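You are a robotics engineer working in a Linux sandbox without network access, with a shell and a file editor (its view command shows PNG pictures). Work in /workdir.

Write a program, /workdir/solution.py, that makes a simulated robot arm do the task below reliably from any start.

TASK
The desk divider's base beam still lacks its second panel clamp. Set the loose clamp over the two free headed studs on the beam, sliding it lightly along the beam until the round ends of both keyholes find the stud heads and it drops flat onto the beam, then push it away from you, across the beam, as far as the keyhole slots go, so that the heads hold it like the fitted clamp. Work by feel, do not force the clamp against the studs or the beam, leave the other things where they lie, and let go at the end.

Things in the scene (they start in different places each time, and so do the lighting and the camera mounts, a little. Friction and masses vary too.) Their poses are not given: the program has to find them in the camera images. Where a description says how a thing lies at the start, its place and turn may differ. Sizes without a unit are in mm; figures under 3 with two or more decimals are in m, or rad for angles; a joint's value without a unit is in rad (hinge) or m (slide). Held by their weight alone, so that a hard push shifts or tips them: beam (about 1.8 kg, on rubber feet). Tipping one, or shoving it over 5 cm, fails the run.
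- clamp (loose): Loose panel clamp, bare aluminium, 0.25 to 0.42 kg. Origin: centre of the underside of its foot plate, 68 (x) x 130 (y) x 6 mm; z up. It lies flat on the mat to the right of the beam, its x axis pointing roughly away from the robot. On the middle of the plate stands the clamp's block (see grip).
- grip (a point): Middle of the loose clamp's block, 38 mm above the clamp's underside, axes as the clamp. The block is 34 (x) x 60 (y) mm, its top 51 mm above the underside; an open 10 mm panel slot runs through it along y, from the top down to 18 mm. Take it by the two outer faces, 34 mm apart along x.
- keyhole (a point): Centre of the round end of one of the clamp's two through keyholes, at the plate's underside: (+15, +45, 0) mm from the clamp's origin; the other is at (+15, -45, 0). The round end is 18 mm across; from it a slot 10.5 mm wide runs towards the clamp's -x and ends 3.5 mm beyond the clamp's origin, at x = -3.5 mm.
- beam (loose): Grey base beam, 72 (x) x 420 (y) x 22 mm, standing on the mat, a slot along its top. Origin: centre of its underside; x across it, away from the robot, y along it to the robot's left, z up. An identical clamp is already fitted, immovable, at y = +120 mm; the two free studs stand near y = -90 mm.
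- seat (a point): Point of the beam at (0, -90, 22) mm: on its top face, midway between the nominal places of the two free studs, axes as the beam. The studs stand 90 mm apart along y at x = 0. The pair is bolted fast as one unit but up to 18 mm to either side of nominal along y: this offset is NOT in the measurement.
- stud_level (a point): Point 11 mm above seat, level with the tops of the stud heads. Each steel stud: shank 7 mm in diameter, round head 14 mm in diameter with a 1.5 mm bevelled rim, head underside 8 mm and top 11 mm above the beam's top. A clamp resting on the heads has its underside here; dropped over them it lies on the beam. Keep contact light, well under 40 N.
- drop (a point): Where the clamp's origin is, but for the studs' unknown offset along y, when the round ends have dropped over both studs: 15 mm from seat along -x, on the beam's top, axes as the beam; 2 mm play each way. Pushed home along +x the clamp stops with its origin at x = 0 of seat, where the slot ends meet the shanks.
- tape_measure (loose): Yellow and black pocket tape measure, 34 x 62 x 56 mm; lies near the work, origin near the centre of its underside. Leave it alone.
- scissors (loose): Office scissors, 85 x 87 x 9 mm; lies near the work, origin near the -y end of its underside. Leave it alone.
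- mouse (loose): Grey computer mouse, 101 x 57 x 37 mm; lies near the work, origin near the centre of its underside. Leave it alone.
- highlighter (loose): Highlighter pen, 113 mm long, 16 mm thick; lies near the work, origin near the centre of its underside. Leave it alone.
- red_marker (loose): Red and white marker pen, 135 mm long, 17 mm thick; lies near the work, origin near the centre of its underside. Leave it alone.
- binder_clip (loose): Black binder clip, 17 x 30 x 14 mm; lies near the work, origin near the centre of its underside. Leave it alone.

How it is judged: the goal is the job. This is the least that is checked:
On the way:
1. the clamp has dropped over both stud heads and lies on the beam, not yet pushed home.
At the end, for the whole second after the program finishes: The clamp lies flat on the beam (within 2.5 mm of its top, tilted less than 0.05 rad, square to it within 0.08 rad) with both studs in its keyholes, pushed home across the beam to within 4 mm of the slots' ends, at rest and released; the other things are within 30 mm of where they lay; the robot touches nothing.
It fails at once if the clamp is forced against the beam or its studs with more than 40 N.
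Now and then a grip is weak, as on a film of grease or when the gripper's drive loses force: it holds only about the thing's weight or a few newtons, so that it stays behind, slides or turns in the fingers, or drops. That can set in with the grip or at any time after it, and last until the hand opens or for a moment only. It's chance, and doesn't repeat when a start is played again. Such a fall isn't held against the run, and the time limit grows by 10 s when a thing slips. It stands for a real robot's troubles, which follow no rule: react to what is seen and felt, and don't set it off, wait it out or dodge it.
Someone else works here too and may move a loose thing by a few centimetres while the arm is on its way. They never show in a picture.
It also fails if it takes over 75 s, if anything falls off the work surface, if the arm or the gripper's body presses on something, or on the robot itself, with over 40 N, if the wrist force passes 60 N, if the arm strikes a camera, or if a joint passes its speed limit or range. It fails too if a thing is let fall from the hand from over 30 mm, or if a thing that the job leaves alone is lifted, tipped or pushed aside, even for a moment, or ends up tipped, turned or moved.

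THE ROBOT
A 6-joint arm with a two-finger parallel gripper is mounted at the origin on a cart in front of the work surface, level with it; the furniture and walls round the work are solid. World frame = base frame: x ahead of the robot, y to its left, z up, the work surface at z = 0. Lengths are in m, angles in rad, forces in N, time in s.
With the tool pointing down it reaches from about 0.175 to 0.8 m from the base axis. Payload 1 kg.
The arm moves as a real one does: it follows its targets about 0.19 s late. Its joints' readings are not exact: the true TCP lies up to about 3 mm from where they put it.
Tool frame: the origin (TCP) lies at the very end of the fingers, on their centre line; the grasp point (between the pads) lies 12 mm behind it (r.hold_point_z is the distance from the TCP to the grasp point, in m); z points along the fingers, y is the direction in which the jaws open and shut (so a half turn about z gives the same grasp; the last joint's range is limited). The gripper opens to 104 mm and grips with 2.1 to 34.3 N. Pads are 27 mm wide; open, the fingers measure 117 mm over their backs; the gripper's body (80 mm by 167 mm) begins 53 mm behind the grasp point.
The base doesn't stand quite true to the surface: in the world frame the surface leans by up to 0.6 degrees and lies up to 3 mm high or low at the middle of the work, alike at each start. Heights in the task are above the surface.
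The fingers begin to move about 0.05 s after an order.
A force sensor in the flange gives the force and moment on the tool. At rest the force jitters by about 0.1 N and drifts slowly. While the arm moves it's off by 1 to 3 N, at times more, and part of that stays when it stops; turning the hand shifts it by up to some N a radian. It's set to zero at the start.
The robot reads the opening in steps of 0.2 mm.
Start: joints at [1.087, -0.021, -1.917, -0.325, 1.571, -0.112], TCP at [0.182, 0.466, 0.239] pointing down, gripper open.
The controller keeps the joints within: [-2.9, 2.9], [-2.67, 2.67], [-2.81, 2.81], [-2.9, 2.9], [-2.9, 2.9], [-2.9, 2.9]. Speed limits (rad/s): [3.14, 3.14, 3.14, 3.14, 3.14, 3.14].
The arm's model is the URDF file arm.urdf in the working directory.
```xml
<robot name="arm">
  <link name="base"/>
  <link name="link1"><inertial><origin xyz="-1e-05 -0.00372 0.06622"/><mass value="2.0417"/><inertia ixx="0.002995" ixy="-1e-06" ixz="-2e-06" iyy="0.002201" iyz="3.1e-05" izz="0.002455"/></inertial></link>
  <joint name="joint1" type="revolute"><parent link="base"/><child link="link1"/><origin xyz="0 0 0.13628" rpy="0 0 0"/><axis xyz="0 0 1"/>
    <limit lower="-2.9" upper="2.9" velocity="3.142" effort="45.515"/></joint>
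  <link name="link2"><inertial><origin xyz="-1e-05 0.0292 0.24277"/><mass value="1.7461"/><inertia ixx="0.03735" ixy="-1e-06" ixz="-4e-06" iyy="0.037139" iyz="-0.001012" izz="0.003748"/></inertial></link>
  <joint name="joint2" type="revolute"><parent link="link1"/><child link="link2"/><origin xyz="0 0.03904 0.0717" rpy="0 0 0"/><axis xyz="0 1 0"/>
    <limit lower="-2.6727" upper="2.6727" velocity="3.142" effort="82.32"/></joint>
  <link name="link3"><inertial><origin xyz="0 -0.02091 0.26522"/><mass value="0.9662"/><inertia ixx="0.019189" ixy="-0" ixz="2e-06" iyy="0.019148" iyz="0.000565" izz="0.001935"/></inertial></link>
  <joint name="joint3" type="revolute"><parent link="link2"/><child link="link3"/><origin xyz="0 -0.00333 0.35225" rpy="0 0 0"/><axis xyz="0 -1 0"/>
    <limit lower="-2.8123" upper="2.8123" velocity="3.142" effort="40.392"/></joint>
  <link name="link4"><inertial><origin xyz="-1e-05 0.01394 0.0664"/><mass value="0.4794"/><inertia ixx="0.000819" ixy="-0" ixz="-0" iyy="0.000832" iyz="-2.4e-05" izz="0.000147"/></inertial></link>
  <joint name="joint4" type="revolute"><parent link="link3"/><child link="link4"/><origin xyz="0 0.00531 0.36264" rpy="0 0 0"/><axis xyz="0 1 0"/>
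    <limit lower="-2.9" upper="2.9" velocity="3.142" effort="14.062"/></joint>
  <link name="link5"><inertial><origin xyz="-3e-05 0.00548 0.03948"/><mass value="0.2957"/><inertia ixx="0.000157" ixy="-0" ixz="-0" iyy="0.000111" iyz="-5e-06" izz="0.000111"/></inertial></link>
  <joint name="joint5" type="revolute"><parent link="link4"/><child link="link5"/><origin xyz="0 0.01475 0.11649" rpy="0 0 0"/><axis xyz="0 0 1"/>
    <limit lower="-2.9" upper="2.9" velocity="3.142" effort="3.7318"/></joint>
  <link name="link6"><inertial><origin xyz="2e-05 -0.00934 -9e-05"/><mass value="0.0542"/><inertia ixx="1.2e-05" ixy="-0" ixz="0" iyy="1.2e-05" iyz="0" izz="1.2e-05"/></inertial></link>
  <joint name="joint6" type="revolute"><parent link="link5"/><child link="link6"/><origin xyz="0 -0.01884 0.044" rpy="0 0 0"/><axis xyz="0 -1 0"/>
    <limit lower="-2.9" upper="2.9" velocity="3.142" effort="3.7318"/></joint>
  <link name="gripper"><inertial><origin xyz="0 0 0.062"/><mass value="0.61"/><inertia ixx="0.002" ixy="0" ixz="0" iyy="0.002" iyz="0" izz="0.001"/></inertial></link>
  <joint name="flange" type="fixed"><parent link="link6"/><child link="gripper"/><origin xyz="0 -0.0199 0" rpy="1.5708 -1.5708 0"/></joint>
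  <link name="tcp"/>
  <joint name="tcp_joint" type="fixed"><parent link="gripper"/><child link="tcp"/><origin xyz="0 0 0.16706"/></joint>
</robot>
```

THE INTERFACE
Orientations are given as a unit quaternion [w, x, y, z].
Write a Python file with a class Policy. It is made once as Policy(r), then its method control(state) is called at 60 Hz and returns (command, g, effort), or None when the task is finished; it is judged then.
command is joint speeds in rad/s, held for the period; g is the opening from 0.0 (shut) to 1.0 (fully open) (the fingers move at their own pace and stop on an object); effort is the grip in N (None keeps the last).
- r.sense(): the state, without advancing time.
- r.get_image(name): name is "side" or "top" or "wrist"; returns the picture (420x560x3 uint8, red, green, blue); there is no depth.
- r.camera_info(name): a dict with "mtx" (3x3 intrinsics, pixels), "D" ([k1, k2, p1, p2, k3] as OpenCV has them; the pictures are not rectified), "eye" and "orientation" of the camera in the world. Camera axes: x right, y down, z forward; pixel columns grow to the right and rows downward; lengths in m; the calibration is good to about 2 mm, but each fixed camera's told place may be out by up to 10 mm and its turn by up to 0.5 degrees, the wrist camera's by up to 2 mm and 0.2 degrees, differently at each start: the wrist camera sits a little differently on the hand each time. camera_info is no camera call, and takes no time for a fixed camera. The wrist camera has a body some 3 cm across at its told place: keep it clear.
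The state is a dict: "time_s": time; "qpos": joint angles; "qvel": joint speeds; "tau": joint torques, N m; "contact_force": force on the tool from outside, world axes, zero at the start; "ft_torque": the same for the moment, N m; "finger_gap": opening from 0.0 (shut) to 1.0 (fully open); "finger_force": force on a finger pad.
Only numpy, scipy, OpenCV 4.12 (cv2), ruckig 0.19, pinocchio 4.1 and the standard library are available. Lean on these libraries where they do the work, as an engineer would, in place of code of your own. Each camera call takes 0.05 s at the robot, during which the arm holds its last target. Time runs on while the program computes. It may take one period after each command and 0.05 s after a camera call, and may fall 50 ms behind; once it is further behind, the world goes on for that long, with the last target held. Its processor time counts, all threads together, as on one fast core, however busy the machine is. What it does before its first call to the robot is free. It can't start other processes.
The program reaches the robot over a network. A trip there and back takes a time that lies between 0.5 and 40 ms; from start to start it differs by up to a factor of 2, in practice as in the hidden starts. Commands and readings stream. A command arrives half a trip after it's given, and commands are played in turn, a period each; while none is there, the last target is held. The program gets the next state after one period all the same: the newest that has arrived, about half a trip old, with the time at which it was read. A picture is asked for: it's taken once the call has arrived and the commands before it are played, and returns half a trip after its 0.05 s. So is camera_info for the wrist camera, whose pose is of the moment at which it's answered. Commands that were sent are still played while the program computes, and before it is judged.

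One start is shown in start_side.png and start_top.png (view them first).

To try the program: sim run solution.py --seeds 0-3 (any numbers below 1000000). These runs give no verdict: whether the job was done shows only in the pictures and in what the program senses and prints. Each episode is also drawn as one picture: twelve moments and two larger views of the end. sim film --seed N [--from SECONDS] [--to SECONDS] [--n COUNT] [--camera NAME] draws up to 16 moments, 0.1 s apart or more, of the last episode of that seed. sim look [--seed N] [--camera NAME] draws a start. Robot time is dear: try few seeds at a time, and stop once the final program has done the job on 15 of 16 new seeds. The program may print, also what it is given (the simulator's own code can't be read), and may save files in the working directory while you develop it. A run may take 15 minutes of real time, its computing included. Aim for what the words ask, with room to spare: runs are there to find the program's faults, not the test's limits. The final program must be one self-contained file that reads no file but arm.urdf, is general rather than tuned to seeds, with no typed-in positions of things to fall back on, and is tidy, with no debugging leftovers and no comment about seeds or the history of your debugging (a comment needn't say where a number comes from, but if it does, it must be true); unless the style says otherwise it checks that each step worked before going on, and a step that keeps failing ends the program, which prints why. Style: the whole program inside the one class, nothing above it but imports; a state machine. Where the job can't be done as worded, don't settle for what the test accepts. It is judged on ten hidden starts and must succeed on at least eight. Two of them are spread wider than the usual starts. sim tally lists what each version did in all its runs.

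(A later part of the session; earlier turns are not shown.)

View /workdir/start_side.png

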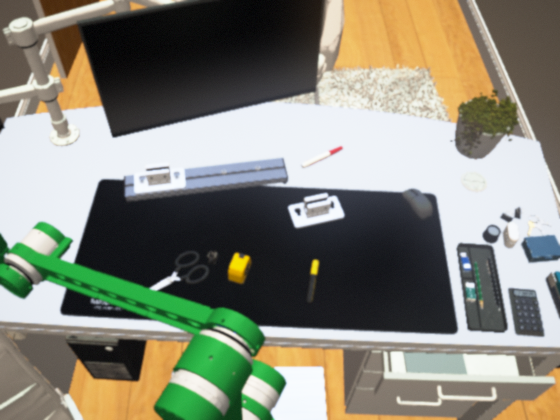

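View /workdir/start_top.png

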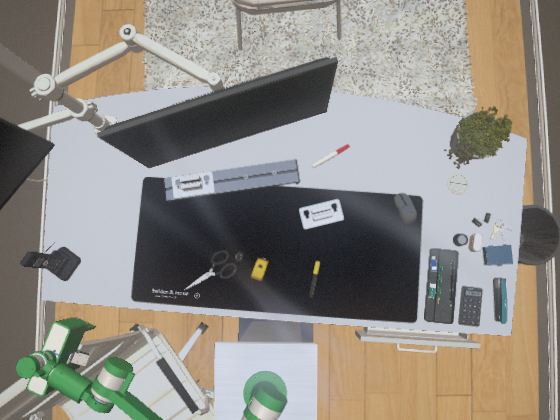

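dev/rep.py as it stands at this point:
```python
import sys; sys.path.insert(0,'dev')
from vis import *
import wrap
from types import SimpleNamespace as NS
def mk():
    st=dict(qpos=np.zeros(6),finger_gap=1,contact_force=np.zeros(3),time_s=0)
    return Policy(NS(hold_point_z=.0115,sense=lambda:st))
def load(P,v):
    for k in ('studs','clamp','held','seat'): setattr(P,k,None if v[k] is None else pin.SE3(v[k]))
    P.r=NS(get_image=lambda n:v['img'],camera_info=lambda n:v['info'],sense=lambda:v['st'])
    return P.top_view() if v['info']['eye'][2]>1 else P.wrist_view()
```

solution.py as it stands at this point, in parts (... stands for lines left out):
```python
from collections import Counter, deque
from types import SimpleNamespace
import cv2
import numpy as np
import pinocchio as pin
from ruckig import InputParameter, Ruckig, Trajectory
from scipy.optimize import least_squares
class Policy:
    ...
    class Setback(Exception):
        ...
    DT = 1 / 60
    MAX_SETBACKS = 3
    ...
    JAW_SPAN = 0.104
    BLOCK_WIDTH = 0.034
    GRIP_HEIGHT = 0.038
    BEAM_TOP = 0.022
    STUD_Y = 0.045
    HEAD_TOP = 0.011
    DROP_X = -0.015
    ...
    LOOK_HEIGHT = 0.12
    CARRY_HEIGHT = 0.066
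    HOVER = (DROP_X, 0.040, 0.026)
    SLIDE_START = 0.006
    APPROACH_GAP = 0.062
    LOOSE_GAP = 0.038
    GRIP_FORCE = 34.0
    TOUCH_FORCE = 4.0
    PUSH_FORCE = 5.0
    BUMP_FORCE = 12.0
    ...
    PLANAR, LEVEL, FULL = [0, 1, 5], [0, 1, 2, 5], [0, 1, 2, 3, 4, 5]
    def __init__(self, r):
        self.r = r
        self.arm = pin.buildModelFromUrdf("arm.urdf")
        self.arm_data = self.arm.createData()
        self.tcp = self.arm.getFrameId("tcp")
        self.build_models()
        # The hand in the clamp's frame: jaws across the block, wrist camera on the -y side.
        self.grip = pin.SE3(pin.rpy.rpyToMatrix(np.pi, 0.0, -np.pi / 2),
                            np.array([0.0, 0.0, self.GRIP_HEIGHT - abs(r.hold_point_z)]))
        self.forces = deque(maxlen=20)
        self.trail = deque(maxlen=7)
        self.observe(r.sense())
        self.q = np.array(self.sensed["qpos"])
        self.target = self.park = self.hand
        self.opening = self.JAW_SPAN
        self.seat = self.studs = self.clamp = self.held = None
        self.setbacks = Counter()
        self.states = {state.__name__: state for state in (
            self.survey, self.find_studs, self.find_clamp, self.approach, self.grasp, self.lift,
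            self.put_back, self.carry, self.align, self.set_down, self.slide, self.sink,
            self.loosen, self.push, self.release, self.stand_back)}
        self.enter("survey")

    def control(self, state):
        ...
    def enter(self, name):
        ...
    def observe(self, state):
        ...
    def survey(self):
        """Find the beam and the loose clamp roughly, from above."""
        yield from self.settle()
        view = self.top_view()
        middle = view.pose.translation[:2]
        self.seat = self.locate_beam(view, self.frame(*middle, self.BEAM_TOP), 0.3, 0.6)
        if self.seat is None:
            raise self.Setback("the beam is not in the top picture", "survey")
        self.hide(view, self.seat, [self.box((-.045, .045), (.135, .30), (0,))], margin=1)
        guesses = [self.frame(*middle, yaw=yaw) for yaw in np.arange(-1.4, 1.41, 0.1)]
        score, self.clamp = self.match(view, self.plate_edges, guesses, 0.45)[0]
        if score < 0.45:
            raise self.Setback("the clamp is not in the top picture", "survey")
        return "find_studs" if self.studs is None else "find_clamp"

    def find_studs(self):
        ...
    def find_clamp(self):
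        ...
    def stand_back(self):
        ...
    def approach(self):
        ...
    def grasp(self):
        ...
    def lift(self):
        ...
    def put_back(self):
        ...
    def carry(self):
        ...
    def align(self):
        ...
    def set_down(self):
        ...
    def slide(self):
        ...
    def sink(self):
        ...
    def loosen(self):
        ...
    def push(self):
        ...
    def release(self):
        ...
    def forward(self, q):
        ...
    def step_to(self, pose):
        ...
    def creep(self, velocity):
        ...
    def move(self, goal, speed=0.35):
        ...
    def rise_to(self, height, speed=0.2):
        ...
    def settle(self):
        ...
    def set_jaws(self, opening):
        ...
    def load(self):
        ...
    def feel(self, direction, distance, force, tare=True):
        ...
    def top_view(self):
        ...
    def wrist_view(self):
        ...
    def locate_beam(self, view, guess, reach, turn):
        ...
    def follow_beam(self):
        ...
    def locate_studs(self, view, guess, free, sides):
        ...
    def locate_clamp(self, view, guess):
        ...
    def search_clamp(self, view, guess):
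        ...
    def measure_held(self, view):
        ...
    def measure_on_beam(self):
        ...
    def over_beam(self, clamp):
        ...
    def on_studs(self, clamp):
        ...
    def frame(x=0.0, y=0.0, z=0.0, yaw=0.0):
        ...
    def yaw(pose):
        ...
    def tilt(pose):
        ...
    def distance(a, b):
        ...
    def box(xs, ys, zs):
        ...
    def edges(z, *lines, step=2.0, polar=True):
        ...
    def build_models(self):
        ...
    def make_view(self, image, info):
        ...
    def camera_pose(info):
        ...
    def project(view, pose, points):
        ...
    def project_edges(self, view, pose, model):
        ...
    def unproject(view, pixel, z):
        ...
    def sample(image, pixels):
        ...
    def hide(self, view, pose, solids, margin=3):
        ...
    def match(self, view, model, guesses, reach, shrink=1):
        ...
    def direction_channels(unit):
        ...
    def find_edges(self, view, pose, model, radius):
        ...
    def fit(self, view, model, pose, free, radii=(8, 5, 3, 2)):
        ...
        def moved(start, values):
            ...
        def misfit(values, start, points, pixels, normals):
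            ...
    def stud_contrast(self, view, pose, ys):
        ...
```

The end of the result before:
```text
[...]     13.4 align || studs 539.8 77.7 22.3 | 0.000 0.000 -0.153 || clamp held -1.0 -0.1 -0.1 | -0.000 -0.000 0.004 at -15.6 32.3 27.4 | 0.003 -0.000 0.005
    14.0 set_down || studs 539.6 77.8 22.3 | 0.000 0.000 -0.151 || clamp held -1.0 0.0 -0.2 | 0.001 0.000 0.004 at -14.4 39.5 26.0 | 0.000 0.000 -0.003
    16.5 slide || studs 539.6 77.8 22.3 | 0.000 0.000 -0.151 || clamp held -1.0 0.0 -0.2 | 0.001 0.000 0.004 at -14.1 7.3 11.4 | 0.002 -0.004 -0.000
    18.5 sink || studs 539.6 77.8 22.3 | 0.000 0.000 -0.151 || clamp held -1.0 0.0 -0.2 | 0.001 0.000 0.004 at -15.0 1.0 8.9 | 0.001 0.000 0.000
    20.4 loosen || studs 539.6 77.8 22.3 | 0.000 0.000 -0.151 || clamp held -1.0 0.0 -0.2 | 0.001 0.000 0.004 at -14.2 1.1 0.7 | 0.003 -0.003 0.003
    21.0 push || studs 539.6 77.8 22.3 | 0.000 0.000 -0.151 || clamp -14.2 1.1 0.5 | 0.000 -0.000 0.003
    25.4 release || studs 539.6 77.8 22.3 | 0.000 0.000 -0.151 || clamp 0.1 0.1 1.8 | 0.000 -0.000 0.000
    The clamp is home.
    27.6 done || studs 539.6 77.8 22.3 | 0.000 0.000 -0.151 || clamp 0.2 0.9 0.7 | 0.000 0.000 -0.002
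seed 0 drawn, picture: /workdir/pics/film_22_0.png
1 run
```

```bash
cd /workdir; cat > dev/show.py <<'E'
from rep import *
P=mk(); V,L=pickle.load(open('data/run_%s.pkl'%sys.argv[1],'rb')); o=[]
a,b=(int(sys.argv[2]),int(sys.argv[3])) if len(sys.argv)>2 else (0,99)
for v in [v for v in V if v['info']['eye'][2]<1][a:b]:
    w=load(P,v); it=[]
    g=P.hand*P.held if P.held is not None else P.clamp
    if v['state']!='find_studs':
        T,q=P.fit(w,P.clamp_edges,g,P.FULL); print(v['state'],desc(P.studs.actInv(T)),q); it.append((T,P.clamp_edges))
    o.append(cv2.putText(draw(v['img'],w,it,2)[:,260:900].copy(),v['state'],(5,25),0,.8,(255,255,0),2))
while len(o)%3: o.append(o[0]*0)
cv2.imwrite('m.png',np.vstack([np.hstack(o[i:i+3]) for i in range(0,len(o),3)])[...,::-1])
E
python3 dev/show.py 44834357 2 8
cat > dev/tr.py <<'E'
import pickle,sys,numpy as np
np.set_printoptions(precision=2,suppress=True,linewidth=200)
V,L=pickle.load(open('data/run_%s.pkl'%sys.argv[1],'rb')); a,b,n=float(sys.argv[2]),float(sys.argv[3]),int(sys.argv[4]); f0=None
for s,st,t,h in [l for l in L if a<l[1]['time_s']<b][::n]:
    if f0 is None: f0=st['contact_force'];m0=st['ft_torque']
    print('%.2f %-8s'%(st['time_s'],s),t*1e3,h*1e3,st['contact_force']-f0,st['ft_torque']-m0,'%.1f %.1f'%(st['finger_gap']*104,st['finger_force']))
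E
python3 dev/tr.py 44834357 15.2 25.6 5; python3 dev/tr.py 44834357 8.6 14.6 8
```

View /workdir/m.png

View /workdir/pics/film_22_0.png

```text
approach [  -3.844 -324.494  -21.116    0.001    0.001    0.252] 1.0
lift [  -4.752 -324.422   43.771    0.007    0.005    0.253] 0.9214285714285714
align [-14.731  39.478  26.261   0.005   0.005  -0.002] 0.9
loosen [-14.163   1.145   0.941   0.009   0.005   0.002] 0.8897058823529411
push [ 0.17   0.174  2.283  0.01   0.006 -0.002] 0.8175182481751825
release [-0.083  0.57   2.185 -0.021 -0.004 -0.007] 0.875
15.22 set_down [526.62  85.78  64.03] [526.53  86.57  63.7 ] [0. 0. 0.] [0. 0. 0.] 33.9 34.0
15.30 set_down [526.62  85.78  63.78] [526.49  86.68  63.67] [ 0.05 -0.09  0.05] [ 0.   -0.01 -0.  ] 33.9 34.0
15.38 set_down [526.62  85.78  63.36] [526.47  86.69  63.66] [-0.28 -0.17 -0.01] [-0.   -0.01  0.01] 33.9 34.0
15.47 set_down [526.62  85.78  62.94] [526.52  86.7   63.7 ] [ 0.01 -0.21  0.05] [-0.01 -0.    0.02] 33.9 34.0
15.55 set_down [526.62  85.78  62.53] [526.62  86.73  63.77] [-0.16 -0.52 -0.17] [-0.01 -0.01  0.02] 33.9 34.0
15.63 set_down [526.62  85.78  62.11] [526.74  86.74  63.85] [ 0.18 -0.11 -0.06] [ 0.   -0.    0.01] 33.9 34.0
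15.72 set_down [526.62  85.78  61.69] [526.88  86.75  63.92] [ 0.24 -0.    0.23] [-0.01 -0.01  0.  ] 33.9 34.0
15.80 set_down [526.62  85.78  61.28] [526.91  86.76  63.52] [-0.04  0.11 -0.02] [-0.02 -0.01  0.  ] 33.9 34.0
15.88 set_down [526.62  85.78  60.86] [526.75  86.75  62.75] [ 0.22 -0.09 -0.08] [-0.   -0.    0.01] 33.9 34.0
15.97 set_down [526.62  85.78  60.44] [526.66  86.75  62.06] [ 0.01  0.25 -0.04] [ 0.02 -0.01  0.02] 33.9 34.0
16.05 set_down [526.62  85.78  60.03] [526.62  86.74  61.44] [-0.31 -0.14  0.11] [-0.01 -0.01  0.01] 33.9 34.0
16.13 set_down [526.62  85.78  59.61] [526.59  86.74  60.89] [-0.22 -0.03  0.18] [ 0.   -0.02  0.  ] 33.9 34.0
16.22 set_down [526.62  85.78  59.19] [526.77  86.77  60.61] [-0.01 -0.07  1.01] [ 0.01 -0.05  0.  ] 33.9 34.0
16.30 set_down [526.62  85.78  58.78] [527.03  86.78  60.54] [-0.43 -0.37  2.23] [-0.    0.06  0.  ] 33.9 34.0
16.38 set_down [526.62  85.78  58.36] [527.29  86.83  60.49] [-1.44 -0.26  4.23] [-0.03  0.15  0.  ] 33.9 34.0
16.47 set_down [526.62  85.78  59.81] [527.57  86.85  60.43] [-1.78 -0.25  5.63] [-0.05  0.18 -0.01] 33.9 34.0
16.55 slide    [526.58  85.53  60.  ] [527.66  86.87  60.42] [-1.63  0.2   6.35] [-0.06  0.19 -0.02] 33.9 34.0
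16.63 slide    [526.55  85.28  60.23] [527.64  86.85  60.4 ] [-0.89 -0.25  6.6 ] [-0.03  0.03 -0.04] 33.9 34.0
16.72 slide    [526.51  85.04  60.49] [527.62  86.84  60.4 ] [0.24 0.57 7.32] [ 0.   -0.2  -0.05] 33.9 34.0
16.80 slide    [526.47  84.79  60.78] [527.46  86.81  60.41] [1.39 0.31 6.88] [ 0.02 -0.4   0.01] 33.9 34.0
16.88 slide    [526.43  84.54  61.  ] [527.11  86.74  60.45] [1.57 0.06 6.11] [ 0.02 -0.36  0.01] 33.9 34.0
16.97 slide    [526.4   84.29  61.15] [526.79  86.69  60.49] [ 0.77 -0.18  4.95] [ 0.03 -0.31  0.03] 33.9 34.0
17.05 slide    [526.36  84.05  61.23] [526.54  86.56  60.52] [1.05 0.07 4.6 ] [-0.01 -0.26  0.03] 33.9 34.0
17.13 slide    [526.32  83.8   61.28] [526.25  86.35  60.55] [0.69 0.77 4.72] [ 0.03 -0.2   0.04] 33.9 34.0
17.22 slide    [526.28  83.55  61.3 ] [525.98  85.94  60.55] [0.51 0.74 3.88] [ 0.07 -0.14  0.05] 33.9 34.0
17.30 slide    [526.24  83.31  61.29] [525.78  85.46  60.54] [-0.06  0.55  3.68] [ 0.1  -0.11  0.03] 33.9 34.0
17.38 slide    [526.21  83.06  61.21] [525.64  84.99  60.52] [0.49 0.46 3.33] [ 0.1  -0.09  0.03] 33.9 34.0
17.47 slide    [526.17  82.81  61.11] [525.56  84.53  60.49] [0.27 0.18 3.03] [ 0.11 -0.08  0.03] 33.9 34.0
17.55 slide    [526.13  82.56  60.96] [525.49  84.13  60.44] [0.26 0.66 2.36] [ 0.11 -0.08  0.02] 33.9 34.0
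17.63 slide    [526.09  82.32  60.76] [525.43  83.79  60.35] [0.06 0.75 2.  ] [ 0.11 -0.07  0.03] 33.9 34.0
17.72 slide    [526.06  82.07  60.54] [525.34  83.37  60.21] [-0.6   1.03  1.34] [ 0.07 -0.05  0.01] 33.9 34.0
17.80 slide    [526.02  81.82  60.16] [524.56  81.85  59.42] [-0.36  0.1   0.08] [-0.07  0.03  0.  ] 33.9 34.0
17.88 slide    [525.98  81.57  59.74] [524.98  81.6   59.66] [-0.1   0.53 -0.04] [ 0.01 -0.03 -0.  ] 33.9 34.0
17.97 slide    [525.94  81.33  59.33] [525.33  80.73  59.83] [-0.33  0.44  0.17] [ 0.01 -0.03  0.01] 33.9 34.0
18.05 slide    [525.91  81.08  58.92] [525.75  80.32  60.08] [-0.11  0.22  0.23] [ 0.02 -0.01  0.02] 33.9 34.0
18.13 slide    [525.87  80.83  58.52] [525.92  80.43  59.93] [-0.4   0.28  0.2 ] [ 0.01 -0.01  0.02] 33.9 34.0
18.22 slide    [525.83  80.59  58.1 ] [526.03  80.69  59.56] [-0.19 -0.19 -0.02] [ 0.02 -0.01  0.02] 33.9 34.0
18.30 slide    [525.79  80.34  57.69] [526.12  80.63  59.17] [ 0.5  -0.14  0.17] [ 0.01 -0.02  0.01] 33.9 34.0
18.38 slide    [525.76  80.09  57.28] [526.01  80.72  58.62] [0.32 0.3  0.3 ] [-0.02 -0.02 -0.  ] 33.9 34.0
18.47 slide    [525.72  79.84  56.88] [525.89  80.81  58.09] [ 0.03 -0.31 -0.21] [ 0.   -0.01 -0.  ] 33.9 34.0
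18.55 sink     [525.71  79.8   56.47] [525.79  80.84  57.62] [-0.04 -0.03  0.46] [-0.01 -0.02  0.01] 33.9 34.0
18.63 sink     [525.71  79.8   56.05] [525.71  80.86  57.18] [ 0.03 -0.2  -0.24] [-0.01 -0.01  0.  ] 33.9 34.0
18.72 sink     [525.71  79.8   55.63] [525.67  80.88  56.74] [-0.13 -0.09  0.37] [-0.01 -0.01  0.01] 33.9 34.0
18.80 sink     [525.71  79.8   55.22] [525.64  80.89  56.32] [-0.18  0.05 -0.15] [-0.02 -0.02  0.  ] 33.9 34.0
18.88 sink     [525.71  79.8   54.8 ] [525.63  80.91  55.9 ] [ 0.22 -0.09  0.45] [-0.01 -0.01  0.01] 33.9 34.0
18.97 sink     [525.71  79.8   54.38] [525.62  80.91  55.47] [-0.33  0.08  0.14] [-0.01 -0.02 -0.  ] 33.9 34.0
19.05 sink     [525.71  79.8   53.97] [525.63  80.92  55.06] [ 0.28 -0.5   0.32] [-0.03 -0.01  0.01] 33.9 34.0
19.13 sink     [525.71  79.8   53.55] [525.62  80.91  54.64] [ 0.19 -0.35  0.32] [-0.02 -0.02 -0.  ] 33.9 34.0
19.22 sink     [525.71  79.8   53.13] [525.62  80.91  54.21] [-0.04  0.15  0.37] [-0.01 -0.01  0.01] 33.9 34.0
19.30 sink     [525.71  79.8   52.72] [525.63  80.83  53.8 ] [-0.42 -0.15  0.31] [-0.02 -0.02  0.01] 33.9 34.0
19.38 sink     [525.71  79.8   52.3 ] [525.65  80.73  53.39] [-0.32  0.09  0.31] [-0.   -0.01  0.01] 33.9 34.0
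19.47 sink     [525.71  79.8   51.88] [525.65  80.67  52.97] [-0.51 -0.2   0.24] [ 0.01 -0.    0.01] 33.9 34.0
19.55 sink     [525.71  79.8   51.47] [525.67  80.62  52.56] [-0.11 -0.22 -0.14] [-0.02 -0.02  0.01] 33.9 34.0
19.63 sink     [525.71  79.8   51.05] [525.67  80.59  52.14] [0.19 0.39 0.38] [-0.   -0.02  0.01] 33.9 34.0
19.72 sink     [525.71  79.8   50.63] [525.68  80.58  51.73] [-0.26  0.01  0.79] [-0.01 -0.01  0.01] 33.9 34.0
19.80 sink     [525.71  79.8   50.22] [525.67  80.57  51.3 ] [-0.05  0.47  0.48] [ 0.   -0.02  0.  ] 33.9 34.0
19.88 sink     [525.71  79.8   49.8 ] [525.68  80.56  50.89] [-0.24  0.05  0.44] [-0.01 -0.01  0.  ] 33.9 34.0
19.97 sink     [525.71  79.8   49.38] [525.66  80.57  50.46] [ 0.21 -0.35  0.73] [ 0.01 -0.02  0.01] 33.9 34.0
20.05 sink     [525.71  79.8   48.97] [525.67  80.56  50.05] [-0.3  -0.13  0.12] [-0.01 -0.04  0.01] 33.9 34.0
20.13 sink     [525.71  79.8   48.55] [525.75  80.6   49.72] [-0.2  -0.24  1.22] [-0.01  0.03  0.01] 33.9 34.0
20.22 sink     [525.71  79.8   48.13] [526.05  80.65  49.72] [-0.83 -0.1   2.96] [0.01 0.16 0.  ] 33.9 34.0
20.30 sink     [525.71  79.8   47.72] [526.32  80.69  49.71] [-1.06 -0.2   4.67] [0.   0.27 0.02] 33.9 34.0
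20.38 loosen   [525.71  79.8   49.1 ] [526.58  80.73  49.69] [-1.34 -0.27  6.42] [-0.01  0.41  0.02] 33.9 34.0
20.47 loosen   [525.71  79.8   49.1 ] [526.67  80.72  49.7 ] [-0.25 -0.46  4.43] [-0.   -0.01 -0.  ] 34.3 0.4
20.55 loosen   [525.71  79.8   49.1 ] [526.54  80.73  49.59] [-0.08 -0.22  4.21] [-0.   -0.03 -0.01] 37.3 0.0
20.63 loosen   [525.71  79.8   49.1 ] [526.26  80.71  49.37] [ 0.22 -0.39  4.09] [-0.01 -0.02  0.01] 37.9 0.0
20.72 loosen   [525.71  79.8   49.1 ] [526.1   80.7   49.24] [ 0.05 -0.14  4.26] [-0.01  0.   -0.  ] 37.9 0.0
20.80 loosen   [525.71  79.8   49.1 ] [526.    80.68  49.16] [ 0.23 -0.21  4.27] [-0.01 -0.01 -0.  ] 37.9 0.0
20.88 loosen   [525.71  79.8   49.1 ] [525.95  80.63  49.12] [ 0.01 -0.23  4.44] [ 0.   -0.    0.01] 37.9 0.0
21.07 push     [526.22  80.53  49.07] [525.88  80.58  49.07] [ 0.03 -0.03  4.24] [-0.01 -0.02  0.01] 37.9 0.0
21.15 push     [526.63  80.47  49.07] [525.86  80.57  49.04] [0.25 0.16 4.13] [-0.   -0.02  0.  ] 37.9 0.0
21.23 push     [527.04  80.41  49.07] [525.81  80.52  48.99] [0.4  0.02 4.31] [-0.01 -0.02  0.01] 37.9 0.0
21.32 push     [527.46  80.35  49.07] [525.74  80.47  48.94] [-0.07  0.3   3.68] [-0.   -0.02  0.01] 37.9 0.0
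21.40 push     [527.87  80.28  49.07] [525.72  80.39  48.71] [0.11 0.37 4.35] [ 0.01 -0.01  0.02] 37.9 0.0
21.48 push     [528.28  80.22  49.07] [526.27  80.34  48.79] [-0.16  0.05  4.25] [ 0.   -0.01  0.01] 37.9 0.0
21.57 push     [528.69  80.16  49.07] [526.92  80.29  48.92] [0.2  0.51 3.84] [-0.   -0.    0.01] 37.9 0.0
21.65 push     [529.1   80.1   49.07] [527.5   80.22  48.98] [-0.12  0.59  3.95] [-0.    0.    0.01] 37.9 0.0
21.73 push     [529.52  80.03  49.07] [528.03  80.18  49.03] [-0.17  0.2   3.67] [ 0.01 -0.    0.02] 37.9 0.0
21.82 push     [529.93  79.97  49.07] [528.51  80.11  49.05] [0.07 0.29 3.96] [ 0.02 -0.02  0.02] 37.9 0.0
21.90 push     [530.34  79.91  49.07] [528.8   80.16  49.01] [-1.44  0.03  4.96] [-0.01  0.21  0.02] 38.1 0.5
21.98 push     [530.75  79.84  49.07] [529.2   80.26  49.03] [-1.61 -0.04  5.01] [-0.02  0.22  0.01] 38.1 0.5
22.07 push     [531.16  79.78  49.07] [529.62  80.32  49.02] [-1.07 -0.15  5.27] [-0.02  0.21  0.02] 38.1 0.5
22.15 push     [531.58  79.72  49.07] [530.06  80.36  49.02] [-1.81  0.1   4.5 ] [-0.02  0.21  0.01] 38.1 0.5
22.23 push     [531.99  79.66  49.07] [530.47  80.42  49.01] [-1.9  -0.05  4.94] [-0.02  0.21  0.01] 38.1 0.5
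22.32 push     [532.4   79.59  49.07] [530.89  80.46  49.02] [-1.49  0.2   4.86] [-0.02  0.2   0.01] 38.1 0.5
22.40 push     [532.81  79.53  49.07] [531.31  80.49  49.03] [-1.66  0.07  4.61] [-0.02  0.22  0.01] 38.1 0.5
22.48 push     [533.22  79.47  49.07] [531.71  80.52  49.03] [-1.64 -0.24  4.78] [-0.    0.21  0.01] 38.1 0.5
22.57 push     [533.64  79.41  49.07] [532.15  80.5   49.01] [-1.37 -0.13  4.66] [-0.01  0.21  0.  ] 38.1 0.5
22.65 push     [534.05  79.34  49.07] [532.58  80.47  49.01] [-1.67 -0.19  4.48] [0.   0.19 0.02] 38.1 0.5
22.73 push     [534.46  79.28  49.07] [533.01  80.33  49.  ] [-1.63  0.75  4.27] [0.06 0.15 0.  ] 38.1 0.5
22.82 push     [534.87  79.22  49.07] [533.45  80.09  49.01] [-0.84  1.07  3.51] [0.1  0.16 0.01] 38.1 0.4
22.90 push     [535.28  79.15  49.07] [533.89  79.82  49.03] [-1.24  0.72  3.97] [ 0.1   0.15 -0.01] 38.1 0.4
22.98 push     [535.69  79.09  49.07] [534.31  79.58  49.02] [-1.45  0.51  3.81] [ 0.1   0.15 -0.  ] 38.1 0.4
23.07 push     [536.11  79.03  49.07] [534.72  79.36  49.02] [-1.79  0.23  4.22] [0.07 0.15 0.01] 38.1 0.4
23.15 push     [536.52  78.97  49.07] [535.14  79.19  49.01] [-1.26  0.51  3.82] [0.07 0.16 0.01] 38.1 0.4
23.23 push     [536.93  78.9   49.07] [535.56  79.04  49.01] [-1.5   0.27  4.18] [0.05 0.16 0.02] 38.1 0.4
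23.32 push     [537.34  78.84  49.07] [535.97  78.92  49.02] [-1.39  0.47  3.91] [0.04 0.17 0.  ] 38.1 0.4
23.40 push     [537.75  78.78  49.07] [536.39  78.82  49.02] [-1.39  0.27  3.99] [0.04 0.16 0.01] 38.1 0.4
23.48 push     [538.17  78.72  49.07] [536.8   78.74  49.01] [-1.19  0.26  3.71] [0.02 0.16 0.01] 38.1 0.4
23.57 push     [538.58  78.65  49.07] [537.21  78.68  49.01] [-1.03  0.16  3.66] [0.02 0.16 0.02] 38.1 0.4
23.65 push     [538.99  78.59  49.07] [537.62  78.63  49.01] [-1.62 -0.38  3.55] [0.02 0.17 0.  ] 38.1 0.4
23.73 push     [539.4   78.53  49.07] [538.03  78.57  49.01] [-1.63 -0.17  3.65] [ 0.01  0.16 -0.  ] 38.1 0.4
23.82 push     [539.81  78.47  49.07] [538.45  78.53  49.02] [-1.36 -0.1   3.38] [ 0.01  0.15 -0.  ] 38.1 0.4
23.90 push     [540.23  78.4   49.07] [538.85  78.47  49.01] [-1.23  0.21  3.44] [0.03 0.13 0.  ] 38.1 0.4
23.98 push     [540.64  78.34  49.07] [539.27  78.42  49.01] [-1.45 -0.1   3.49] [0.02 0.14 0.  ] 38.1 0.4
24.07 push     [541.05  78.28  49.07] [539.67  78.36  49.  ] [-1.67  0.27  3.12] [0.01 0.13 0.01] 38.1 0.4
24.15 push     [541.46  78.21  49.07] [540.09  78.3   49.01] [-1.2   0.02  3.48] [0.02 0.14 0.01] 38.1 0.4
24.23 push     [541.87  78.15  49.07] [540.51  78.24  49.02] [-1.18  0.03  3.19] [0.01 0.13 0.02] 38.1 0.4
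24.32 push     [542.29  78.09  49.07] [540.91  78.18  49.02] [-1.3   0.07  3.11] [0.01 0.13 0.01] 38.1 0.4
24.40 push     [542.7   78.03  49.07] [541.33  78.13  49.02] [-1.21 -0.19  2.97] [0.01 0.12 0.  ] 38.1 0.4
24.48 push     [543.11  77.96  49.07] [541.76  78.07  49.03] [-1.22 -0.02  2.6 ] [0.01 0.14 0.01] 38.1 0.4
24.57 push     [543.52  77.9   49.07] [542.18  78.01  49.05] [-1.19  0.16  3.19] [ 0.01  0.12 -0.01] 38.1 0.4
24.65 push     [543.93  77.84  49.07] [542.61  77.95  49.07] [-1.7   0.13  3.38] [ 0.01  0.14 -0.  ] 38.1 0.4
24.73 push     [544.35  77.78  49.07] [542.8   77.95  49.02] [-4.19 -0.12  5.52] [-0.01  0.62  0.02] 38.1 1.6
24.82 push     [544.    77.83  49.07] [542.92  77.95  49.  ] [-6.68 -0.16  7.49] [-0.02  1.11  0.02] 38.1 2.8
24.90 push     [543.31  77.93  49.07] [543.    77.96  48.98] [-7.84 -0.34  8.93] [-0.04  1.44  0.  ] 38.1 3.6
24.98 push     [542.17  78.11  49.07] [543.    77.95  48.98] [-7.86 -0.17  9.04] [-0.03  1.42  0.02] 38.1 3.5
25.07 push     [541.49  78.21  49.07] [543.    77.95  48.98] [-7.79  0.01  9.04] [-0.03  1.41  0.02] 38.1 3.5
25.15 push     [541.48  78.21  49.07] [542.97  77.96  49.  ] [-5.62 -0.22  7.26] [-0.02  0.98  0.01] 38.1 2.4
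25.23 push     [541.48  78.21  49.07] [542.88  77.95  49.04] [-2.97 -0.36  5.55] [ 0.01  0.51 -0.  ] 38.1 1.3
25.32 release  [542.52  77.17  49.24] [542.52  77.17  49.24] [-0.93  0.1   3.77] [0.03 0.08 0.01] 38.1 0.2
25.50 release  [542.52  77.17  49.24] [542.18  77.21  49.21] [-0.25  0.38  3.89] [ 0.02 -0.    0.01] 38.5 0.0
25.58 release  [542.52  77.17  49.24] [541.92  77.26  49.2 ] [0.18 0.03 3.61] [-0.01 -0.01  0.  ] 53.3 0.0
8.61 approach [ 486.7  -242.41   27.72] [ 486.44 -242.31   30.88] [0. 0. 0.] [0. 0. 0.] 61.9 0.0
8.74 approach [ 486.7  -242.41   27.72] [ 486.57 -242.42   28.54] [0.15 0.45 0.81] [ 0.01 -0.01  0.01] 61.9 0.0
8.88 approach [ 486.7  -242.41   27.72] [ 486.66 -242.49   27.96] [0.05 0.39 0.29] [ 0.01 -0.01  0.01] 61.9 0.0
9.01 grasp    [ 486.7  -242.41   27.72] [ 486.65 -242.48   27.77] [0.06 0.71 0.72] [-0.01 -0.02  0.  ] 61.9 0.0
9.14 grasp    [ 486.7  -242.41   27.72] [ 486.62 -242.47   27.68] [0.04 0.9  0.93] [-0.01 -0.01 -0.01] 37.7 0.0
9.28 lift     [ 486.7  -242.41   27.73] [ 486.95 -242.08   27.76] [-0.13  1.18  2.98] [0.17 0.26 0.01] 33.9 34.0
9.41 lift     [ 486.7  -242.41   30.54] [ 486.94 -242.07   27.76] [-0.21  0.92  2.65] [0.13 0.21 0.  ] 33.9 34.0
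9.54 lift     [ 486.7  -242.41   43.15] [ 486.24 -241.75   27.76] [ 0.78  0.32 -1.53] [-0.13 -0.22  0.01] 33.9 34.0
9.68 lift     [ 486.7  -242.41   59.13] [ 483.95 -240.99   32.6 ] [ 0.66 -0.44 -3.78] [-0.04 -0.05  0.01] 33.9 34.0
9.81 lift     [ 486.7  -242.41   75.13] [ 484.32 -241.25   46.61] [-0.24  0.26 -4.47] [-0.02  0.    0.  ] 33.9 34.0
9.94 lift     [ 486.7  -242.41   88.67] [ 485.22 -241.78   62.97] [-0.12  1.37 -4.92] [-0.01 -0.02 -0.  ] 33.9 34.0
10.07 lift     [ 486.7  -242.41   92.47] [ 485.42 -241.94   77.7 ] [-0.16  1.43 -4.  ] [-0.   -0.    0.02] 33.9 34.0
10.21 lift     [ 486.93 -242.12   92.5 ] [ 486.09 -242.3    87.42] [-0.39  0.92 -4.12] [-0.   -0.01  0.  ] 33.9 34.0
10.34 lift     [ 486.96 -242.08   92.5 ] [ 486.1  -242.26   90.52] [ 0.12  0.36 -4.32] [-0.02 -0.    0.  ] 33.9 34.0
10.47 lift     [ 486.96 -242.08   92.5 ] [ 486.24 -242.32   91.48] [ 0.23  0.4  -4.  ] [ 0.   -0.01 -0.  ] 33.9 34.0
10.61 lift     [ 486.96 -242.08   92.5 ] [ 486.43 -242.33   91.91] [-0.06  0.4  -4.36] [-0.   -0.    0.01] 33.9 34.0
10.74 lift     [ 486.96 -242.08   92.5 ] [ 486.64 -242.21   92.14] [ 0.14  0.37 -4.02] [-0.   -0.01  0.01] 33.9 34.0
11.09 carry    [ 487.01 -240.82   92.26] [ 486.84 -242.05   92.32] [ 0.04  0.88 -3.98] [-0.01  0.   -0.  ] 33.9 34.0
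11.22 carry    [ 489.12 -229.93   92.32] [ 487.13 -241.53   92.54] [-0.04  0.36 -4.09] [-0.03  0.    0.01] 33.9 34.0
11.36 carry    [ 493.86 -205.44   92.44] [ 489.19 -236.16   93.72] [-0.64 -0.96 -3.57] [-0.1   0.03  0.  ] 33.9 34.0
11.49 carry    [ 500.09 -173.3    92.61] [ 492.43 -219.38   93.6 ] [-0.97 -0.07 -5.73] [-0.1   0.03  0.01] 33.9 34.0
11.62 carry    [ 505.86 -143.48   92.76] [ 497.93 -192.75   93.75] [-1.7  -1.22 -2.68] [-0.05  0.05 -0.  ] 33.9 34.0
11.76 carry    [ 509.37 -125.34   92.86] [ 503.98 -162.63   93.91] [-1.37 -1.06 -3.03] [-0.03  0.06  0.01] 33.9 34.0
11.89 carry    [ 510.38 -120.16   92.89] [ 509.29 -135.77   94.  ] [-1.38 -0.88 -4.54] [ 0.04  0.07 -0.01] 33.9 34.0
12.03 carry    [ 510.42 -119.8    92.87] [ 511.38 -123.08   94.07] [-2.27 -0.36 -4.26] [ 0.02  0.07 -0.  ] 33.9 34.0
12.16 carry    [ 510.99 -113.47   92.39] [ 511.38 -119.74   93.7 ] [-2.3   0.2  -3.98] [-0.02  0.06  0.  ] 33.9 34.0
12.29 carry    [512.78 -93.71  90.91] [ 510.8  -118.27   93.11] [-2.6   0.06 -3.75] [-0.01  0.08  0.  ] 33.9 34.0
12.43 carry    [515.57 -62.83  88.59] [ 511.85 -105.95   92.02] [-3.12 -0.17 -3.93] [-0.14  0.1   0.01] 33.9 34.0
12.56 carry    [518.57 -29.73  86.1 ] [514.32 -81.42  90.14] [-2.56  0.89 -3.74] [-0.07  0.08 -0.  ] 33.9 34.0
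12.69 carry    [521.56   3.38  83.61] [517.7  -50.97  89.2 ] [-3.13 -0.95 -3.64] [-0.02  0.08 -0.  ] 33.9 34.0
12.82 carry    [524.55  36.48  81.12] [520.37 -18.46  86.77] [-2.53 -0.37 -3.63] [-0.03  0.06  0.01] 33.9 34.0
12.96 carry    [527.54  69.55  78.64] [522.07  14.59  83.08] [-2.21 -0.63 -2.58] [-0.03  0.09  0.  ] 33.9 34.0
13.09 carry    [530.18  98.72  76.44] [525.17  47.5   80.75] [-1.89  0.26 -3.95] [-0.04  0.08 -0.  ] 33.9 34.0
13.22 carry    [531.68 115.36  75.19] [527.67  80.1   78.46] [-2.76 -0.68 -3.68] [-0.04  0.07 -0.01] 33.9 34.0
13.36 carry    [532.05 119.41  74.89] [529.39 104.89  76.81] [-1.77  0.41 -4.09] [ 0.05  0.08 -0.01] 33.9 34.0
13.49 align    [532.05 119.45  74.89] [530.9  115.72  75.86] [-3.23  0.58 -3.87] [ 0.03  0.09 -0.  ] 33.9 34.0
13.62 align    [532.05 119.45  74.89] [531.62 118.6   75.3 ] [-2.73 -0.28 -3.94] [-0.02  0.09 -0.01] 33.9 34.0
13.76 align    [532.05 119.45  74.89] [531.97 119.01  75.09] [-2.51 -0.26 -3.74] [-0.03  0.07  0.01] 33.9 34.0
13.89 align    [532.05 119.45  74.89] [532.17 118.61  75.01] [-2.42  0.04 -3.87] [-0.01  0.08 -0.  ] 33.9 34.0
14.18 set_down [532.   117.54  74.58] [532.17 119.19  74.99] [-2.47  0.   -3.45] [-0.03  0.07  0.02] 33.9 34.0
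14.32 set_down [530.48 108.58  71.6 ] [532.14 119.34  74.99] [-2.82  0.15 -3.36] [-0.02  0.08  0.  ] 33.9 34.0
14.45 set_down [528.38  96.14  67.47] [532.24 115.47  74.09] [-2.41  0.81 -3.7 ] [-0.01  0.06 -0.  ] 33.9 34.0
14.58 set_down [526.84  87.07  64.46] [529.91 104.76  69.84] [-1.84  0.99 -4.48] [0.01 0.08 0.01] 33.9 34.0
```

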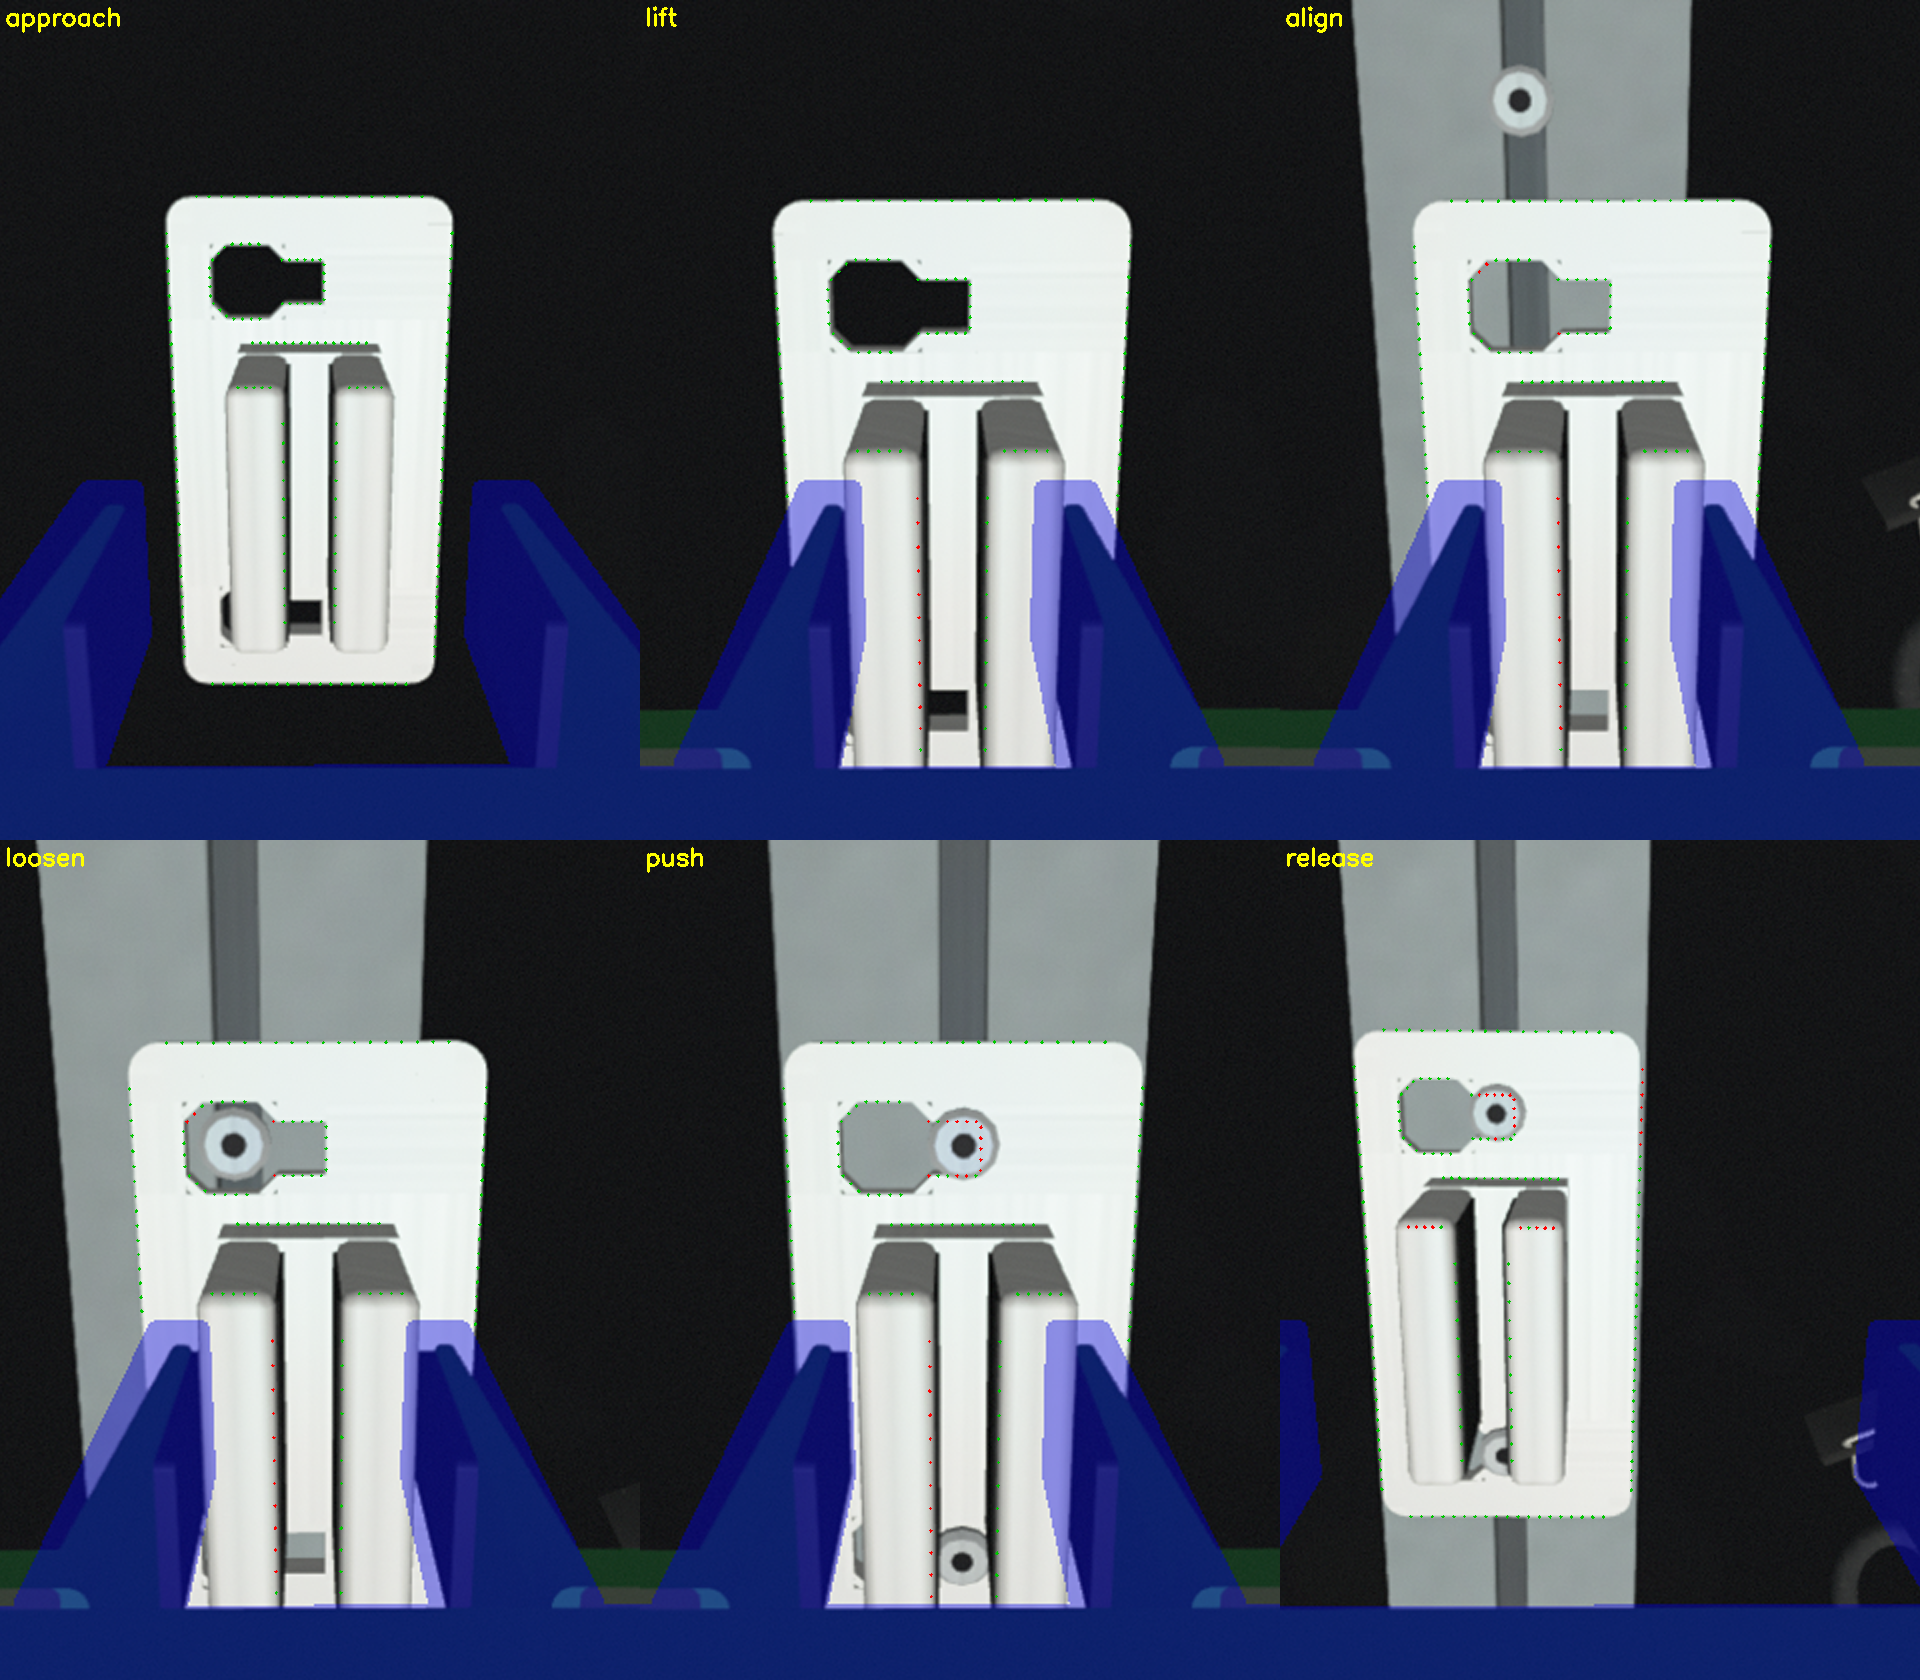

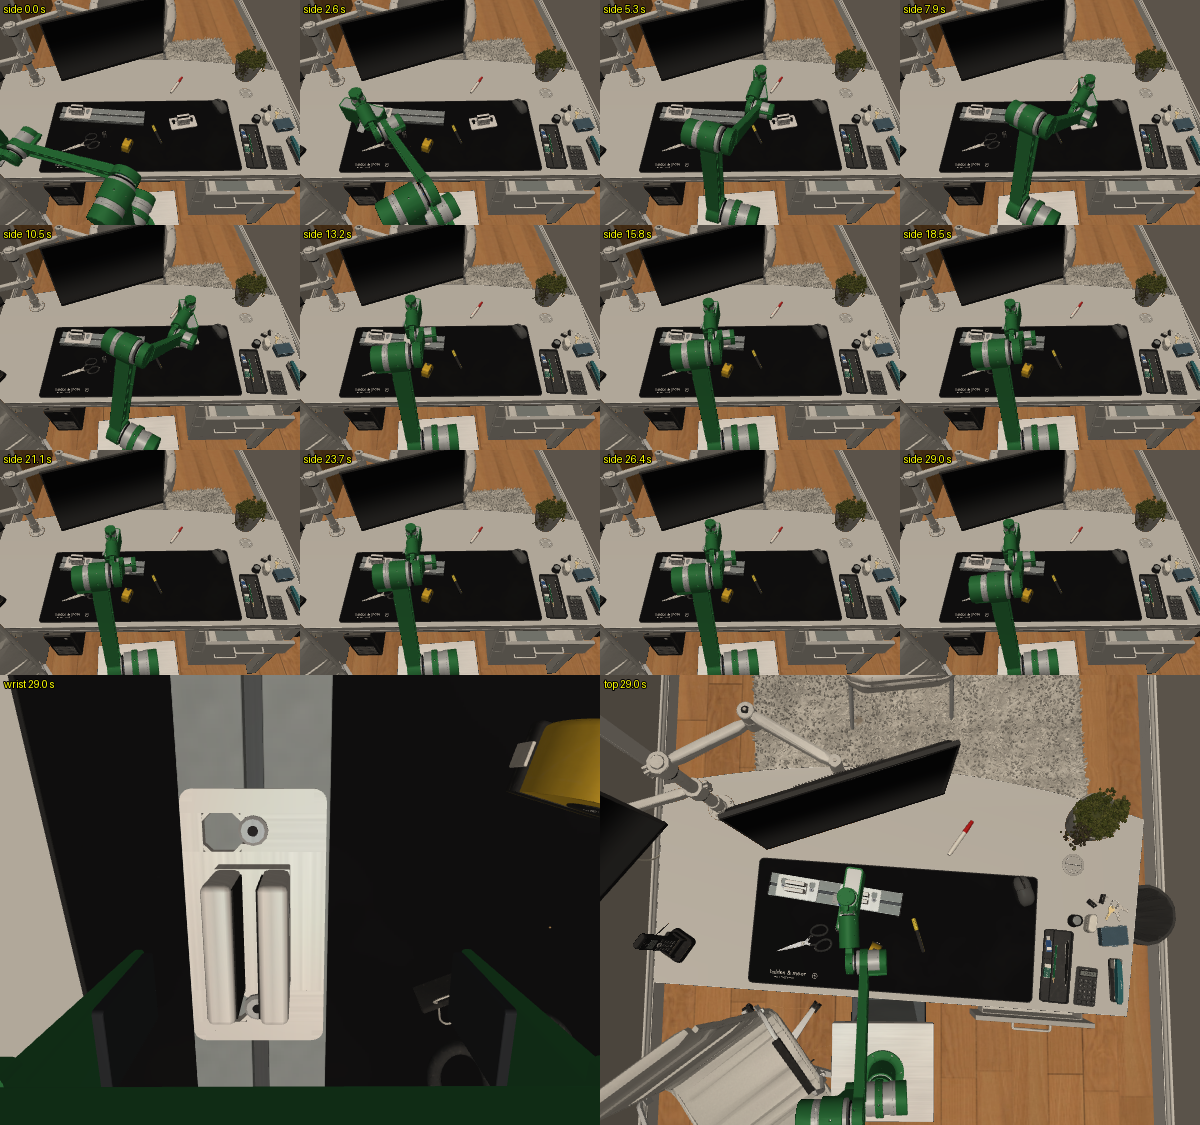

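```bash
cd /workdir; python3 -c "
import pickle,glob,numpy as np
np.set_printoptions(precision=2,suppress=True,linewidth=200)
for n in sorted(glob.glob('data/ex_*')):
  b,k,ims,log=pickle.load(open(n,'rb')); print(log[0][0]['qpos']*1e3)
  for st,q in log[:12:2]: print(round(st['time_s'],2),(st['qpos']-log[0][0]['qpos'])*1e3)
  for i in ims:
    st,q=min(log,key=lambda l:abs(l[0]['time_s']-i[3]['time_s'])); print('  ',(st['qpos']-q)*1e3)
V,L=pickle.load(open('data/run_44834357.pkl','rb'))
for l in L[:26:2]: print(l[1]['time_s'],(l[1]['qpos']-L[0][1]['qpos'])*1e3)
"
```

```text
[ 1089.29   -20.57 -1916.55  -320.09  1572.44  -111.81]
0.0 [0. 0. 0. 0. 0. 0.]
0.33 [ 0.01 -0.02  0.04  0.02  0.01 -0.02]
0.36 [ 0.01 -0.04  0.06 -0.01  0.02 -0.01]
0.39 [ 0.01 -0.03  0.03 -0.    0.03 -0.01]
0.42 [ 0.01 -0.04  0.04  0.    0.03 -0.02]
0.46 [ 0.01 -0.1   0.04  0.01  0.03 -0.01]
   [-1.99 -0.07  0.01 -5.06 -1.75  0.23]
   [-1.95 -0.06  0.03 -5.12 -1.66 -0.29]
   [-2.11 -0.08  0.12 -5.13 -1.64  0.04]
[ 1089.28   -20.57 -1916.56  -320.08  1572.45  -111.82]
0.0 [0. 0. 0. 0. 0. 0.]
0.31 [ 0.02 -0.04  0.04 -0.01  0.    0.01]
0.34 [ 0.03 -0.04  0.06  0.   -0.    0.01]
0.38 [ 0.01 -0.03  0.05  0.    0.02 -0.01]
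0.41 [ 0.01 -0.05  0.05  0.    0.01 -0.  ]
0.44 [ 0.01 -0.08  0.05  0.01  0.   -0.02]
   [-2.44 -0.07  0.02 -5.07 -1.75  0.24]
   [-1.95 -0.06  0.02 -5.13 -1.68 -0.14]
   [-2.08 -0.07  0.11 -5.15 -1.66 -0.01]
[ 1089.29   -20.57 -1916.54  -320.08  1572.45  -111.84]
0.0 [0. 0. 0. 0. 0. 0.]
0.47 [ 0.01 -0.02  0.03 -0.02  0.01  0.01]
0.51 [ 0.01 -0.03  0.03 -0.    0.01  0.03]
0.54 [ 0.01 -0.03  0.04 -0.    0.    0.02]
0.57 [-0.   -0.03  0.03 -0.   -0.    0.01]
0.61 [-0.   -0.08  0.02  0.03  0.    0.01]
   [-2.38 -0.05  0.01 -5.06 -1.77  0.28]
   [-1.96 -0.06  0.01 -5.14 -1.67 -0.25]
   [-2.09 -0.07  0.09 -5.14 -1.66  0.06]
0.0 [0. 0. 0. 0. 0. 0.]
0.025 [ 0.01  0.   -0.01  0.    0.02  0.03]
0.0583 [ 0.   -0.01 -0.01  0.    0.02  0.02]
0.0917 [ 0.01 -0.01 -0.01  0.   -0.    0.03]
0.125 [ 0.01 -0.04  0.    0.02  0.    0.02]
0.1583 [ 0.01 -0.02 -0.   -0.01 -0.    0.04]
0.1917 [ 0.01 -0.03  0.03  0.   -0.01  0.03]
1.2083 [-0.   -0.03  0.05 -0.    0.    0.03]
1.2417 [ 0.   -0.03  0.03  0.01  0.02  0.02]
1.275 [ 0.01 -0.02  0.04 -0.   -0.01  0.02]
1.3083 [ 0.01 -0.03  0.03 -0.    0.    0.02]
1.3417 [ 0.02 -0.06  0.03  0.02  0.01  0.02]
1.375 [-0.04 -0.21  0.02 -0.09  0.09  0.29]
```

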